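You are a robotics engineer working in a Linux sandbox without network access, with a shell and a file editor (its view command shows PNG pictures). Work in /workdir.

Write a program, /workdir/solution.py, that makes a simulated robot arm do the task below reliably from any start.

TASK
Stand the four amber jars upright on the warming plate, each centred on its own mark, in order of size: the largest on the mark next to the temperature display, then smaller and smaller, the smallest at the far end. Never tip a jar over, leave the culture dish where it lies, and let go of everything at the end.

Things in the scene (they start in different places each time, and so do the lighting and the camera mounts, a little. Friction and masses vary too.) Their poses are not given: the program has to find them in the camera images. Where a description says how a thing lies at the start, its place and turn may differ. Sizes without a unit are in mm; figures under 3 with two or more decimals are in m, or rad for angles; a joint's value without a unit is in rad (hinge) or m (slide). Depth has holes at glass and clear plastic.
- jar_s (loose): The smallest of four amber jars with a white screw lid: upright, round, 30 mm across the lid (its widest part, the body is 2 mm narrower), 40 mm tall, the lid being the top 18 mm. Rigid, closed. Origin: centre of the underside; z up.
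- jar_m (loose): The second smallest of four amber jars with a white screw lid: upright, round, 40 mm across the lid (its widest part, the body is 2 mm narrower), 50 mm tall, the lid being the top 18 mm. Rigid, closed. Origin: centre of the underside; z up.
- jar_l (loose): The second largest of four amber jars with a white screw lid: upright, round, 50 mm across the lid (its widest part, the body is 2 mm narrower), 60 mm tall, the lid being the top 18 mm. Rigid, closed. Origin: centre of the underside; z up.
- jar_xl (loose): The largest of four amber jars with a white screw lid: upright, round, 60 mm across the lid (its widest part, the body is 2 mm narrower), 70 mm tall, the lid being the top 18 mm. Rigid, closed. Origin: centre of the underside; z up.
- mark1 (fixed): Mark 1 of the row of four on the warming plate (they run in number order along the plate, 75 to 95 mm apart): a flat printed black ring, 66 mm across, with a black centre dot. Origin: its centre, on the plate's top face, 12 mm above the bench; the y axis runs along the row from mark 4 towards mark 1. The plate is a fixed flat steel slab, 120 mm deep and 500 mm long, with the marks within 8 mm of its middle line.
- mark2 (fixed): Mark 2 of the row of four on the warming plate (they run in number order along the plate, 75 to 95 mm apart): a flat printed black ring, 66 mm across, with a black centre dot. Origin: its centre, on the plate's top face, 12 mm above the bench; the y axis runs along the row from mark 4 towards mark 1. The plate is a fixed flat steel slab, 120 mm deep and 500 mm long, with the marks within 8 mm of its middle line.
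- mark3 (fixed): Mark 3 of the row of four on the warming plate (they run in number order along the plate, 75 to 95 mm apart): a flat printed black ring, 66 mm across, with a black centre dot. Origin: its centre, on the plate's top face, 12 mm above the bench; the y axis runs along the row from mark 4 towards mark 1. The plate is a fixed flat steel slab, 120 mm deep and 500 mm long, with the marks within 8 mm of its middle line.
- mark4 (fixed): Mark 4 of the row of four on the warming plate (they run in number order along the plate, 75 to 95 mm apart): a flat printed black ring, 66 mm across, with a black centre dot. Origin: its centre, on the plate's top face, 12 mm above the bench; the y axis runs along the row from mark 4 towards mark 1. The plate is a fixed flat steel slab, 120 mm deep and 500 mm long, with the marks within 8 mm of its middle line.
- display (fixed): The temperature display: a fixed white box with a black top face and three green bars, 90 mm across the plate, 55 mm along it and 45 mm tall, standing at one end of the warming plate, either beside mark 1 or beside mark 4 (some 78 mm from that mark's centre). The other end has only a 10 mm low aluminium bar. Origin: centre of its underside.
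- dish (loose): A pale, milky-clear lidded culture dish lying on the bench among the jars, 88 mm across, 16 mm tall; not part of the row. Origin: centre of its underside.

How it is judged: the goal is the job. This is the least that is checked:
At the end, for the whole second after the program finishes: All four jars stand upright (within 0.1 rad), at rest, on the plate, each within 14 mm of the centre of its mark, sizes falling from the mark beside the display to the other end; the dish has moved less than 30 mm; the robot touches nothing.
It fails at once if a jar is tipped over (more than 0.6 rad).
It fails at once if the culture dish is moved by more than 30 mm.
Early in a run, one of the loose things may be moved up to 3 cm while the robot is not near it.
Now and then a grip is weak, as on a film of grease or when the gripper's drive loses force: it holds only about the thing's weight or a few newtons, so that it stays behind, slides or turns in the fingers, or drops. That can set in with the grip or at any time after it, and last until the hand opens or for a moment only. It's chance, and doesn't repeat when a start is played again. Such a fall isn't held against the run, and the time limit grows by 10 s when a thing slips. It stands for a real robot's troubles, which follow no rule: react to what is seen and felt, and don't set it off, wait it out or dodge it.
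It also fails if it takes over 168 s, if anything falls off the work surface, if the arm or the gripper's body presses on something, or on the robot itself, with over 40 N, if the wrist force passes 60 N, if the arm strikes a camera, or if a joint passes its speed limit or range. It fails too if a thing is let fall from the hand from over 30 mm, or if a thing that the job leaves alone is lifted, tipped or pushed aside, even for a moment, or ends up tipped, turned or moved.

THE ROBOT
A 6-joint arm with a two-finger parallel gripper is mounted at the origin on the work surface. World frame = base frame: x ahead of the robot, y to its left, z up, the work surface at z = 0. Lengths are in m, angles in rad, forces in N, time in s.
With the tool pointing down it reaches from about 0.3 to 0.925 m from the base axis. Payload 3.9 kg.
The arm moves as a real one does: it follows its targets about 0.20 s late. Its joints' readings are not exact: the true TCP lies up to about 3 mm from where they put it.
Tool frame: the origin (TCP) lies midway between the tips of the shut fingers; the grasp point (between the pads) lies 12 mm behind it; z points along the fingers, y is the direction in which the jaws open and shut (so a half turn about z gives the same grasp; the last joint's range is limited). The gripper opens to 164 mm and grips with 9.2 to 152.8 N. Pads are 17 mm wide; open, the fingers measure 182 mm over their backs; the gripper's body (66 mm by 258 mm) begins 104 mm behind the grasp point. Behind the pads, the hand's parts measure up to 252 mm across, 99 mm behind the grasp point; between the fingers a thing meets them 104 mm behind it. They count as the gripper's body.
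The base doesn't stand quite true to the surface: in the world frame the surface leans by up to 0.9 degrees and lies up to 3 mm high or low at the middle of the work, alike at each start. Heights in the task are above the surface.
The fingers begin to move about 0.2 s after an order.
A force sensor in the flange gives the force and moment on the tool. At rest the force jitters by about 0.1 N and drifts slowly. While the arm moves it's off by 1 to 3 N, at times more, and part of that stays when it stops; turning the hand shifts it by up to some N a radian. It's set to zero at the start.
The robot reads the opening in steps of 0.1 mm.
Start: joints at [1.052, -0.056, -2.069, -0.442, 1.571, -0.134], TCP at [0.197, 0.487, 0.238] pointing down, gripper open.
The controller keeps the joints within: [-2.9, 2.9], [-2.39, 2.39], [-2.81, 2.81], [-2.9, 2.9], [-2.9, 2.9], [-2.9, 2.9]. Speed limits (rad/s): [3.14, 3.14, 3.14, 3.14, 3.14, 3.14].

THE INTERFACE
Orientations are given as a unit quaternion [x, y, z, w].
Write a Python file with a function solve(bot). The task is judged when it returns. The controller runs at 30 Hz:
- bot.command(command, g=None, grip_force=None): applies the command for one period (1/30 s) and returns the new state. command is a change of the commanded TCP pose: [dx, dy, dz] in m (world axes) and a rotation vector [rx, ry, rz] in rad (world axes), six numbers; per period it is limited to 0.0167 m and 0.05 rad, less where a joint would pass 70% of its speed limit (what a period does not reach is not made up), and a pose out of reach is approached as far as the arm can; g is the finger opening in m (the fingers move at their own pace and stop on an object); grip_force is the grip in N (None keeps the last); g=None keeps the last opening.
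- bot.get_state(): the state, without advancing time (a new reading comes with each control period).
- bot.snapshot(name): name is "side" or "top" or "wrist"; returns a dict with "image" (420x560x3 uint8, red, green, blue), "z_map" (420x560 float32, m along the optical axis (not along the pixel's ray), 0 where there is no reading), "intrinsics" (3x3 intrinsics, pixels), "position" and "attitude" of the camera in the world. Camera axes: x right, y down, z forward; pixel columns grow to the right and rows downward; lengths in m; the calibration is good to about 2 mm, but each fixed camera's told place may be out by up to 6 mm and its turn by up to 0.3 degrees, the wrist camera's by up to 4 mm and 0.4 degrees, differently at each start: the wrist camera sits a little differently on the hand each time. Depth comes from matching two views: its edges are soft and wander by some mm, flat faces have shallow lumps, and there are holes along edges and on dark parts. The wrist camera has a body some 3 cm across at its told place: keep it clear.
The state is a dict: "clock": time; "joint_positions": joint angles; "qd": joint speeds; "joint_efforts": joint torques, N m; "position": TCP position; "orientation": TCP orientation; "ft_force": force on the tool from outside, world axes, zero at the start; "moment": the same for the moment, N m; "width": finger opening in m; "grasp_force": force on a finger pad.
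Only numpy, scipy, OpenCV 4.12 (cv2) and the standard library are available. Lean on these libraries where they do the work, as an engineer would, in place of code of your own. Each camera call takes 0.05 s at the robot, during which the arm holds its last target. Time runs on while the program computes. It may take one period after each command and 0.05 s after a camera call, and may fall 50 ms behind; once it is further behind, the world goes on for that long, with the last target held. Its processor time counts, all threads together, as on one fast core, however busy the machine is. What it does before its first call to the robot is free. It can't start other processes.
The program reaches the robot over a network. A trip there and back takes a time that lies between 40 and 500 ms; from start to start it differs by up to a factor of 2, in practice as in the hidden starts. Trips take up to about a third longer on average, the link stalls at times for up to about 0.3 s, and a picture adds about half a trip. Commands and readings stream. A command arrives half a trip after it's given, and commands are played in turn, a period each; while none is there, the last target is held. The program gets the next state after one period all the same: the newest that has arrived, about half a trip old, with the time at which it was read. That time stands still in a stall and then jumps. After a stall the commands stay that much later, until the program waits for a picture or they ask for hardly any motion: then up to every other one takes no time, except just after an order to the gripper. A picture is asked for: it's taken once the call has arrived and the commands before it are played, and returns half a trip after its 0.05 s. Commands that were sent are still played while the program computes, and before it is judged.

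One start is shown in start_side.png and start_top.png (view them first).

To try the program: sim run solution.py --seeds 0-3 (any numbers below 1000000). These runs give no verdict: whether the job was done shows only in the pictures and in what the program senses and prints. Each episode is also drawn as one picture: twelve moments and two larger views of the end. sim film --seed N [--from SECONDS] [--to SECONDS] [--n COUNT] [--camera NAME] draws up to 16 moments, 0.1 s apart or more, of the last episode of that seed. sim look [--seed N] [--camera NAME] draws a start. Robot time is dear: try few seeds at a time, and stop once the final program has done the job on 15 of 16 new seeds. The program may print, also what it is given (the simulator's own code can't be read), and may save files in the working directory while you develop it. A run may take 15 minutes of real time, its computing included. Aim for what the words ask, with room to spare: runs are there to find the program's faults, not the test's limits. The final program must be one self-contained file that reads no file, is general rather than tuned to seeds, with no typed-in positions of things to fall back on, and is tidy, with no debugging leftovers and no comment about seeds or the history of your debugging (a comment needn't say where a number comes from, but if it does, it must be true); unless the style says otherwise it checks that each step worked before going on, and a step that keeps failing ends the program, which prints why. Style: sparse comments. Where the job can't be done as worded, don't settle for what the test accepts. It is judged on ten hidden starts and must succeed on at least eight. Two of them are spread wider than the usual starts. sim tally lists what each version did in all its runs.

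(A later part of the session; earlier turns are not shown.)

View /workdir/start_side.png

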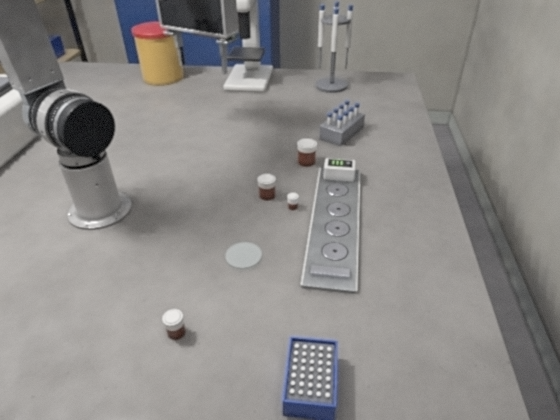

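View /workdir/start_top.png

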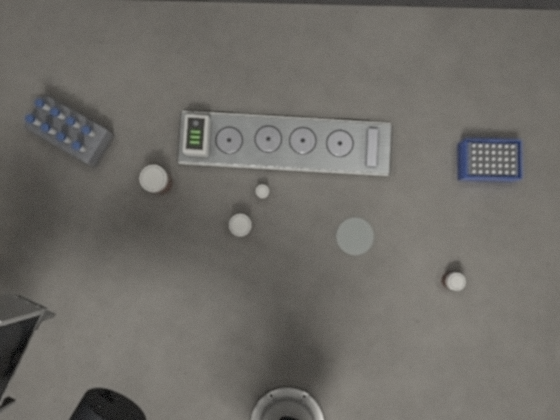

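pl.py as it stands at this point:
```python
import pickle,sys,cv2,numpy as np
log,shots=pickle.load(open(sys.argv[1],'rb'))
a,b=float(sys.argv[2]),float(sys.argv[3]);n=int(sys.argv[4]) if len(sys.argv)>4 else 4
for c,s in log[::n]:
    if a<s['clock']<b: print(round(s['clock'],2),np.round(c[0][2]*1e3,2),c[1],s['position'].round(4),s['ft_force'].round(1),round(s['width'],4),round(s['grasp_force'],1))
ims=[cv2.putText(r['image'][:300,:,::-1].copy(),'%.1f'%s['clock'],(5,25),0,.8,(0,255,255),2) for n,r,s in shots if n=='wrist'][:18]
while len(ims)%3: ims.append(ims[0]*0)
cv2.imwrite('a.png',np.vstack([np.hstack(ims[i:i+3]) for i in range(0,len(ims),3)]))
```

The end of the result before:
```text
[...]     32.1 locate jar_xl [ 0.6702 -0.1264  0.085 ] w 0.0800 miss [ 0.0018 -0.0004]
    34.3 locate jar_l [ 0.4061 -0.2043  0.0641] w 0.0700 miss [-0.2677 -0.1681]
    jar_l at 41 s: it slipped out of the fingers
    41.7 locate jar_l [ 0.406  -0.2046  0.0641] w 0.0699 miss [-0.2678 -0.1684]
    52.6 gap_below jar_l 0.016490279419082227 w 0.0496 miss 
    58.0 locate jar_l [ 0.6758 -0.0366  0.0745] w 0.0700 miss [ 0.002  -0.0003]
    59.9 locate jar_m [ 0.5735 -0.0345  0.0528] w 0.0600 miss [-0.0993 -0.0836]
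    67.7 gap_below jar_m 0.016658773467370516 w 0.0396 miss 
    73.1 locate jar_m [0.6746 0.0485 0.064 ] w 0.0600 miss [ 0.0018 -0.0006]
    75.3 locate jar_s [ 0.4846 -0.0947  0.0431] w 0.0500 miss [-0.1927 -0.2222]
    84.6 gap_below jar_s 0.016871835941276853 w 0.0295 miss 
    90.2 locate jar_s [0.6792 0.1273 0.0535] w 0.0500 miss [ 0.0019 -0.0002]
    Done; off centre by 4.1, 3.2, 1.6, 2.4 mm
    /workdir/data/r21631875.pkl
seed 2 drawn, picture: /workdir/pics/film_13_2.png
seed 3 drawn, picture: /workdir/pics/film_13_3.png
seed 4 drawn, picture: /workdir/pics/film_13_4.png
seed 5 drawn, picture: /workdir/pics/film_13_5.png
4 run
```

```bash
cd /workdir; python3 pl.py data/r21631875.pkl 12.3 15 3; echo;python3 pl.py data/r21631875.pkl 38 41 3; echo; python3 pl.py data/r21622172.pkl 62.3 65 3; echo;  python3 pl.py data/r21622172.pkl 16.3 20 4; echo; python3 pl.py data/r21622172.pkl 33 39 5; echo; python3 pl.py data/r21618176.pkl 68 73 4
```

View /workdir/pics/film_13_3.png

```text
12.32 -0.39 0.08 [0.3878 0.2275 0.0641] [ 2.6 -2.7  0.1] 0.08 0.0
12.42 0.0 0.08 [0.3878 0.2275 0.0603] [ 3.9 -3.   0.3] 0.08 0.0
12.52 0.0 0.08 [0.3878 0.2274 0.0572] [ 3.1 -3.  -0.3] 0.08 0.0
12.61 0.0 0.08 [0.3878 0.2274 0.0552] [ 3.1 -2.8  0.2] 0.08 0.0
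12.72 0.0 0.08 [0.3878 0.2275 0.054 ] [ 3.1 -3.1  0.6] 0.08 0.0
12.82 0.0 0.08 [0.3878 0.2275 0.0536] [ 3.2 -2.6  0.7] 0.08 0.0
12.92 0.0 0.0 [0.3878 0.2275 0.0535] [ 2.9 -3.2  0.8] 0.08 0.0
13.0 0.0 0.0 [0.3878 0.2275 0.0534] [ 3.3 -3.1  0.5] 0.08 0.0
13.1 0.0 0.0 [0.3878 0.2275 0.0534] [ 2.9 -2.7  0.6] 0.08 0.0
13.22 0.0 0.0 [0.3878 0.2275 0.0533] [ 3.  -3.4  0.5] 0.075 0.0
13.32 0.0 0.0 [0.3878 0.2275 0.0533] [ 1.3 -3.   3.2] 0.0615 1.7
13.42 0.44 0.0 [0.3878 0.2275 0.0533] [ 3.4 -3.  -0. ] 0.0597 16.0
13.51 1.11 0.0 [0.3878 0.2275 0.0533] [ 3.4 -3.  -0.1] 0.0597 16.0
13.61 1.78 0.0 [0.3878 0.2275 0.0533] [ 3.6 -2.9 -0.2] 0.0597 16.0
13.72 2.22 0.0 [0.3874 0.2273 0.0534] [ 3.4 -3.2 -1.8] 0.0597 16.0
13.82 2.22 0.0 [0.3865 0.227  0.0548] [ 3.6 -2.8 -2.3] 0.0596 16.0
13.92 2.22 0.0 [0.3868 0.2271 0.0588] [ 3.2 -2.9 -1.7] 0.0596 16.0
14.01 1.78 0.0 [0.3873 0.2273 0.064 ] [ 3.6 -2.8 -1.1] 0.0594 16.0
14.11 1.11 0.0 [0.3879 0.2275 0.0707] [ 4.4 -2.6  2.5] 0.0526 0.8
14.2 0.44 0.0 [0.3881 0.2276 0.0767] [ 3.6 -2.8 -0.4] 0.0254 0.0
14.32 0.47 0.0 [0.388  0.2275 0.0837] [ 3.6 -3.2 -0.1] 0.0027 0.0
14.42 1.89 0.0 [0.388  0.2275 0.0884] [ 3.8 -3.2  0.3] 0.0004 0.0
14.52 3.31 0.0 [0.388  0.2275 0.0912] [ 3.  -2.5  0.4] 0.0004 0.0
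14.61 4.73 0.0 [0.388  0.2275 0.093 ] [ 3.5 -2.4 -0.8] 0.0004 0.0
14.71 3.31 0.0 [0.3879 0.2275 0.0962] [ 3.3 -3.2 -0.6] 0.0004 0.0
14.78 1.89 0.0 [0.388  0.2275 0.1002] [ 3.  -3.3 -0.6] 0.0004 0.0
14.89 0.47 0.0 [0.3882 0.2276 0.1109] [ 3.2 -3.3 -0.4] 0.0004 0.0

38.04 0.0 0.07 [ 0.4063 -0.2039  0.0523] [ 1.  -4.3  0. ] 0.07 0.0
38.14 0.0 0.07 [ 0.4063 -0.2039  0.0491] [ 0.7 -4.8  0.1] 0.07 0.0
38.24 0.0 0.07 [ 0.4063 -0.2039  0.0468] [ 0.3 -5.2  0.4] 0.07 0.0
38.34 0.0 0.07 [ 0.4063 -0.2039  0.0455] [ 1.1 -5.3 -0.2] 0.07 0.0
38.44 0.0 0.07 [ 0.4063 -0.2039  0.0451] [ 0.9 -5.2 -0. ] 0.07 0.0
38.54 0.0 0.0 [ 0.4064 -0.2039  0.0449] [ 0.7 -5.5 -0.3] 0.07 0.0
38.65 0.0 0.0 [ 0.4064 -0.2039  0.0448] [ 1.1 -5.4 -0.1] 0.07 0.0
38.74 0.0 0.0 [ 0.4064 -0.2039  0.0448] [ 0.9 -5.3 -0.4] 0.07 0.0
38.85 0.0 0.0 [ 0.4063 -0.2039  0.0448] [ 1.  -5.4 -0.5] 0.0683 0.0
38.95 0.0 0.0 [ 0.4063 -0.2039  0.0447] [ 1.  -5.4 -0.1] 0.0563 0.0
39.05 0.22 0.0 [ 0.4063 -0.2039  0.0447] [ 0.9 -5.2 -0.7] 0.0496 16.0
39.14 0.89 0.0 [ 0.4063 -0.2039  0.0447] [ 0.9 -5.2 -0.5] 0.0496 16.0
39.25 1.56 0.0 [ 0.4063 -0.2039  0.0447] [ 0.8 -5.7 -0.4] 0.0498 8.4
39.35 2.22 0.0 [ 0.4063 -0.2039  0.0448] [ 1.2 -5.5 -0.7] 0.0498 8.1
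39.45 2.22 0.0 [ 0.4055 -0.2033  0.0454] [ 0.8 -5.1 -1.5] 0.0498 8.1
39.55 2.22 0.0 [ 0.4054 -0.2032  0.0481] [ 1.2 -4.8 -0.9] 0.0497 8.1
39.65 2.0 0.0 [ 0.4058 -0.2035  0.0531] [ 1.2 -4.6 -1.3] 0.0496 8.1
39.73 1.33 0.0 [ 0.406  -0.2037  0.0581] [ 0.7 -4.7 -0.6] 0.0494 8.0
39.85 0.67 0.0 [ 0.4065 -0.204   0.0659] [ 1.1 -4.8 -0.4] 0.027 0.0
39.94 -0.0 0.0 [ 0.4064 -0.204   0.0717] [ 1.1 -4.8  0.7] 0.0051 0.0
40.01 1.4 0.0 [ 0.4065 -0.204   0.0755] [ 0.3 -4.9  0.5] 0.0012 0.0
40.13 2.79 0.0 [ 0.4065 -0.204   0.0809] [ 1.6 -5.1 -0. ] 0.0004 0.0
40.23 4.19 0.0 [ 0.4063 -0.2039  0.0833] [ 1.  -5.1  0.1] 0.0004 0.0
40.33 4.66 0.0 [ 0.406  -0.2037  0.0854] [ 0.8 -5.  -0.3] 0.0004 0.0
40.45 3.26 0.0 [ 0.4059 -0.2036  0.0909] [ 0.6 -5.  -1.3] 0.0004 0.0
40.51 1.86 0.0 [ 0.4059 -0.2036  0.0955] [ 0.9 -5.  -0.8] 0.0004 0.0
40.62 0.47 0.0 [ 0.4061 -0.2037  0.1069] [ 0.7 -4.7 -0.3] 0.0004 0.0
40.73 0.0 0.07 [ 0.4063 -0.2039  0.1196] [ 1.  -4.6  0.1] 0.0004 0.0
40.84 0.0 0.07 [ 0.4064 -0.2039  0.1308] [ 1.2 -5.4  1.2] 0.0004 0.0
40.93 0.0 0.07 [ 0.4064 -0.2039  0.1362] [ 0.5 -6.   1.2] 0.0004 0.0

62.32 -1.04 0.05 [0.4409 0.1381 0.0381] [-3.   1.1  0.1] 0.05 0.0
62.42 -0.65 0.05 [0.4409 0.1381 0.0344] [-2.2  0.5 -0.3] 0.05 0.0
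62.52 -0.26 0.05 [0.441  0.1381 0.0303] [-2.4  1.3  0.2] 0.05 0.0
62.61 0.0 0.05 [0.4409 0.1381 0.0272] [-2.8  0.6  0.7] 0.05 0.0
62.71 0.0 0.05 [0.4409 0.1381 0.0239] [-2.8  0.4 -0.2] 0.05 0.0
62.83 0.0 0.05 [0.4409 0.1381 0.0214] [-2.7  0.9 -0.8] 0.05 0.0
62.92 0.0 0.05 [0.4409 0.1381 0.0203] [-2.1  1.5 -0.4] 0.05 0.0
62.98 0.0 0.05 [0.4409 0.1381 0.02  ] [-2.5  1.5  0.1] 0.05 0.0
63.08 0.0 0.0 [0.441  0.1381 0.0198] [-2.5  1.4 -0.1] 0.05 0.0
63.22 0.0 0.0 [0.441  0.1381 0.0197] [-2.5  1.4  0.2] 0.05 0.0
63.32 0.0 0.0 [0.441  0.1381 0.0196] [-2.5  1.7 -0.1] 0.05 0.0
63.41 0.0 0.0 [0.4409 0.1381 0.0196] [-2.3  1.4 -0.3] 0.05 0.0
63.52 0.0 0.0 [0.4409 0.1381 0.0196] [-2.1  1.3  0.3] 0.043 0.0
63.59 0.0 0.0 [0.4409 0.1381 0.0196] [-2.2  1.4  0.6] 0.0327 0.0
63.72 0.44 0.0 [0.441  0.1381 0.0196] [-2.8  1.4  0. ] 0.0296 16.0
63.83 1.11 0.0 [0.441  0.1381 0.0196] [-2.3  1.   0.5] 0.0298 3.6
63.9 1.78 0.0 [0.441  0.1381 0.0196] [-2.3  1.4 -0.1] 0.03 0.9
64.02 2.22 0.0 [0.4409 0.1381 0.0196] [-2.1  0.9 -0.2] 0.03 0.9
64.12 2.22 0.0 [0.4402 0.138  0.0205] [-2.5  0.9 -0.2] 0.03 0.9
64.2 2.22 0.0 [0.4397 0.1379 0.0223] [-3.   1.1 -0.9] 0.03 0.8
64.29 1.78 0.0 [0.44   0.138  0.0265] [-2.7  1.3 -0.8] 0.03 0.9
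64.42 1.11 0.0 [0.4406 0.1381 0.0346] [-3.2  1.  -0.5] 0.0298 0.9
64.5 0.44 0.0 [0.4408 0.1381 0.0395] [-2.2  0.8 -0.4] 0.0295 0.7
64.62 0.49 0.0 [0.441  0.1381 0.047 ] [-2.2  1.6  0.2] 0.0052 0.0
64.72 1.97 0.0 [0.4411 0.1381 0.0528] [-2.5  1.1 -0. ] 0.0005 0.0
64.78 3.45 0.0 [0.4411 0.1381 0.0549] [-2.8  0.8  1.1] 0.0004 0.0
64.92 4.93 0.0 [0.4411 0.138  0.0584] [-2.4  0.7 -0.2] 0.0004 0.0

16.67 0.0 0.0 [0.6271 0.0659 0.0784] [-2.3  0.3 -2. ] 0.0597 16.0
16.79 -0.06 0.0 [0.6271 0.0659 0.0784] [-2.1  0.2 -1.8] 0.0597 16.0
16.95 -0.32 0.0 [0.6271 0.0659 0.0783] [-2.4  0.2 -1.9] 0.0597 16.0
17.07 -0.58 0.0 [0.6271 0.0659 0.0783] [-2.4  0.6 -2. ] 0.0597 16.0
17.19 -0.65 0.0 [0.6271 0.0659 0.0783] [-2.4  0.1 -1.6] 0.0597 16.0
17.37 -0.65 0.0 [0.6271 0.0659 0.0772] [-2.6  0.7 -1.4] 0.0597 16.0
17.48 -0.58 0.0 [0.6271 0.0659 0.0756] [-2.4  0.4 -2.3] 0.0597 16.0
17.62 -0.32 0.0 [0.627  0.0659 0.0732] [-2.5  0.1 -1.4] 0.0597 16.0
17.76 -0.06 0.0 [0.627  0.0659 0.0705] [-2.4  0.6 -1.5] 0.0597 16.0
17.9 -0.05 0.0 [0.627  0.0659 0.068 ] [-3.3  0.5 -1.6] 0.0597 16.0
18.02 -0.11 0.0 [0.627  0.0659 0.0664] [-2.7  0.2 -1.5] 0.0597 16.0
18.14 -0.13 0.0 [0.627  0.0659 0.0657] [-2.8  0.5 -1.2] 0.0597 16.0
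18.28 -0.13 0.0 [0.6271 0.0659 0.0652] [-2.6  0.9 -0.9] 0.0597 16.0
18.43 -0.13 0.0 [0.6271 0.0659 0.0647] [-3.1  0.7 -1. ] 0.0597 16.0
18.56 -0.13 0.0 [0.6271 0.0659 0.0642] [-2.9  0.7 -1.4] 0.0597 16.0
18.69 0.0 0.0 [0.6273 0.0659 0.0639] [-3.3  0.4  1.6] 0.0597 16.0
19.29 0.0 0.08 [0.6282 0.0659 0.0639] [-5.6  1.  10.5] 0.0597 16.0
19.41 0.0 0.08 [0.6282 0.0659 0.0639] [-5.7  1.  10.3] 0.0597 16.0
19.54 0.0 0.08 [0.6282 0.0659 0.0639] [-5.4  1.5 10.5] 0.0597 16.0
19.68 0.0 0.08 [0.6275 0.0659 0.0629] [-3.2  0.6 -0.2] 0.0688 0.0
19.82 0.49 0.08 [0.6273 0.0659 0.0626] [-2.7  0.6  0.1] 0.0794 0.0
19.94 2.44 0.08 [0.6271 0.0659 0.0625] [-2.6  1.1 -0.2] 0.08 0.0

33.18 -0.51 0.0 [ 0.6115 -0.0193  0.0642] [-3.3  1.  -1.1] 0.0496 16.0
33.34 -0.19 0.0 [ 0.6115 -0.0193  0.0612] [-2.9  1.  -1.1] 0.0496 16.0
33.52 -0.04 0.0 [ 0.6115 -0.0193  0.0581] [-2.8  1.  -1.3] 0.0496 16.0
33.67 -0.11 0.0 [ 0.6115 -0.0193  0.0563] [-2.8  0.4 -1.6] 0.0496 16.0
33.84 -0.13 0.0 [ 0.6115 -0.0193  0.0556] [-3.   0.6 -1.1] 0.0496 16.0
34.02 -0.13 0.0 [ 0.6115 -0.0193  0.0552] [-2.6  0.3 -0.7] 0.0496 16.0
34.18 -0.13 0.0 [ 0.6115 -0.0193  0.0546] [-2.8  0.6 -1.4] 0.0496 16.0
34.34 0.0 0.0 [ 0.6116 -0.0193  0.0541] [-3.1  0.8  0.9] 0.0496 16.0
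34.47 0.0 0.0 [ 0.612  -0.0194  0.0541] [-3.6  1.   5.6] 0.0496 16.0
34.65 0.0 0.0 [ 0.6126 -0.0195  0.054 ] [-5.   1.2 10.4] 0.0497 16.0
34.84 0.0 0.0 [ 0.6128 -0.0195  0.054 ] [-5.5  1.2 11.7] 0.0497 16.0
34.99 0.0 0.0 [ 0.6128 -0.0195  0.054 ] [-6.   1.6 12.2] 0.0497 16.0
35.18 0.0 0.0 [ 0.6128 -0.0195  0.054 ] [-6.   1.4 11.6] 0.0497 16.0
35.35 0.0 0.0 [ 0.6128 -0.0195  0.054 ] [-6.   1.  11.7] 0.0497 16.0
35.52 0.0 0.0 [ 0.6128 -0.0195  0.054 ] [-5.9  1.1 12.2] 0.0497 16.0
35.68 0.0 0.0 [ 0.6128 -0.0195  0.054 ] [-5.6  1.5 12.6] 0.0497 16.0
35.84 0.0 0.0 [ 0.6128 -0.0195  0.054 ] [-5.9  1.3 11.9] 0.0497 16.0
36.01 0.0 0.0 [ 0.6128 -0.0195  0.054 ] [-5.8  1.3 12. ] 0.0497 16.0
36.18 0.0 0.0 [ 0.6128 -0.0195  0.054 ] [-5.9  1.4 11.8] 0.0497 16.0
36.33 0.0 0.0 [ 0.6128 -0.0195  0.054 ] [-6.1  1.5 12. ] 0.0497 16.0
36.51 0.0 0.0 [ 0.6128 -0.0195  0.054 ] [-5.9  1.3 11.9] 0.0497 16.0
36.67 0.0 0.0 [ 0.6128 -0.0195  0.054 ] [-5.6  1.  12.1] 0.0497 16.0
36.85 0.0 0.0 [ 0.6128 -0.0195  0.054 ] [-5.8  1.4 12.1] 0.0497 16.0
36.98 0.0 0.0 [ 0.6128 -0.0195  0.054 ] [-6.1  1.5 12. ] 0.0497 16.0
37.12 0.0 0.0 [ 0.6128 -0.0195  0.054 ] [-6.   1.2 12.2] 0.0497 16.0
37.33 0.0 0.0 [ 0.6128 -0.0195  0.054 ] [-5.8  1.4 11.8] 0.0497 16.0
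37.83 0.0 0.07 [ 0.6128 -0.0195  0.054 ] [-5.6  1.5 12. ] 0.0497 16.0
37.99 0.0 0.07 [ 0.6128 -0.0195  0.054 ] [-5.9  1.1 11.9] 0.0497 16.0
38.13 0.0 0.07 [ 0.6124 -0.0194  0.0535] [-2.9  1.  -0.7] 0.0529 0.0
38.3 0.48 0.07 [ 0.6117 -0.0193  0.0527] [-3.   0.9 -0.4] 0.0688 0.0
38.49 2.87 0.07 [ 0.6115 -0.0193  0.0525] [-3.   0.1 -0.1] 0.07 0.0
38.65 4.78 0.07 [ 0.6109 -0.0192  0.0523] [-2.5  1.3 -1. ] 0.07 0.0
38.83 4.78 0.07 [ 0.6101 -0.0191  0.0596] [-3.2  1.2 -1.5] 0.07 0.0
38.99 3.34 0.07 [ 0.6111 -0.0192  0.0781] [-2.9  0.9 -1.1] 0.07 0.0

68.21 0.0 0.0 [0.5255 0.2125 0.0534] [-1.5 -1.8 -0. ] 0.0295 16.0
68.33 -0.19 0.0 [0.5255 0.2125 0.0534] [-1.4 -2.  -0.6] 0.0295 16.0
68.47 -0.45 0.0 [0.5255 0.2125 0.0534] [-1.5 -2.3 -0.9] 0.0295 16.0
68.61 -0.64 0.0 [0.5255 0.2125 0.0532] [-1.6 -1.8 -0.4] 0.0295 16.0
68.74 -0.64 0.0 [0.5255 0.2125 0.0523] [-1.2 -1.8 -1.2] 0.0295 16.0
68.86 -0.64 0.0 [0.5255 0.2125 0.0509] [-0.9 -1.9 -0.1] 0.0295 16.0
69.02 -0.58 0.0 [0.5254 0.2125 0.0482] [-1.3 -2.3 -0.2] 0.0295 16.0
69.15 -0.32 0.0 [0.5254 0.2125 0.0456] [-1.1 -2.3 -0.3] 0.0295 16.0
69.24 -0.06 0.0 [0.5254 0.2125 0.044 ] [-1.2 -3.2 -0.4] 0.0298 3.4
69.41 -0.05 0.0 [0.5255 0.2125 0.0415] [-1.2 -2.1  0. ] 0.0298 2.7
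69.54 -0.11 0.0 [0.5255 0.2125 0.0401] [-1.7 -2.4 -0.3] 0.0298 2.7
69.68 -0.13 0.0 [0.5255 0.2125 0.0394] [-1.3 -2.2 -0.2] 0.0298 2.7
69.79 -0.13 0.0 [0.5255 0.2125 0.0391] [-1.7 -2.  -0.1] 0.0298 2.7
69.95 -0.13 0.0 [0.5255 0.2125 0.0386] [-1.5 -1.9  0.4] 0.0298 2.7
70.08 -0.13 0.0 [0.5255 0.2125 0.0381] [-1.  -2.1 -0.3] 0.0298 2.7
70.2 -0.13 0.0 [0.5255 0.2125 0.0376] [-1.2 -1.8  0. ] 0.0298 2.7
70.34 -0.13 0.0 [0.5255 0.2125 0.037 ] [-0.7 -2.2 -0.4] 0.0298 2.7
70.47 -0.13 0.0 [0.5255 0.2125 0.0365] [-0.8 -2.1 -0.1] 0.0298 2.7
70.6 -0.11 0.0 [0.5255 0.2125 0.036 ] [-1.1 -2.1 -0.2] 0.0298 2.7
70.75 -0.05 0.0 [0.5255 0.2125 0.0354] [-1.1 -1.9 -0.1] 0.0298 2.7
70.88 0.0 0.0 [0.5254 0.2125 0.0349] [-1.2 -2.   0.2] 0.0298 2.7
70.99 0.0 0.0 [0.5254 0.2125 0.0346] [-1.6 -1.9  0.1] 0.0298 2.7
71.15 0.0 0.0 [0.5254 0.2125 0.0343] [-0.8 -2.2  0.3] 0.0298 2.7
71.28 0.0 0.0 [0.5254 0.2125 0.0342] [-1.  -2.5  0.1] 0.0298 2.7
71.42 0.0 0.0 [0.5254 0.2125 0.0342] [-1.4 -2.1 -0.1] 0.0298 2.7
71.55 0.0 0.0 [0.5254 0.2125 0.0342] [-1.1 -2.2 -0.2] 0.0298 2.7
71.67 0.0 0.0 [0.5254 0.2125 0.0342] [-1.6 -2.5  0.1] 0.0298 2.7
72.17 0.0 0.05 [0.5254 0.2125 0.0342] [-1.5 -2.3  0.1] 0.0298 2.7
72.3 0.0 0.05 [0.5254 0.2125 0.0342] [-1.3 -1.9  0.3] 0.0298 2.7
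72.43 0.0 0.05 [0.5254 0.2125 0.0342] [-1.5 -2.6  0.1] 0.0316 0.0
72.57 0.0 0.05 [0.5254 0.2125 0.0342] [-1.4 -2.2 -0.3] 0.0469 0.0
72.69 1.45 0.05 [0.5254 0.2125 0.0342] [-1.2 -2.2 -0. ] 0.0498 0.0
72.83 3.39 0.05 [0.5254 0.2125 0.0342] [-1.3 -2.6 -0.3] 0.05 0.0
72.95 4.84 0.05 [0.5251 0.2124 0.0346] [-1.8 -2.3 -1. ] 0.05 0.0
```

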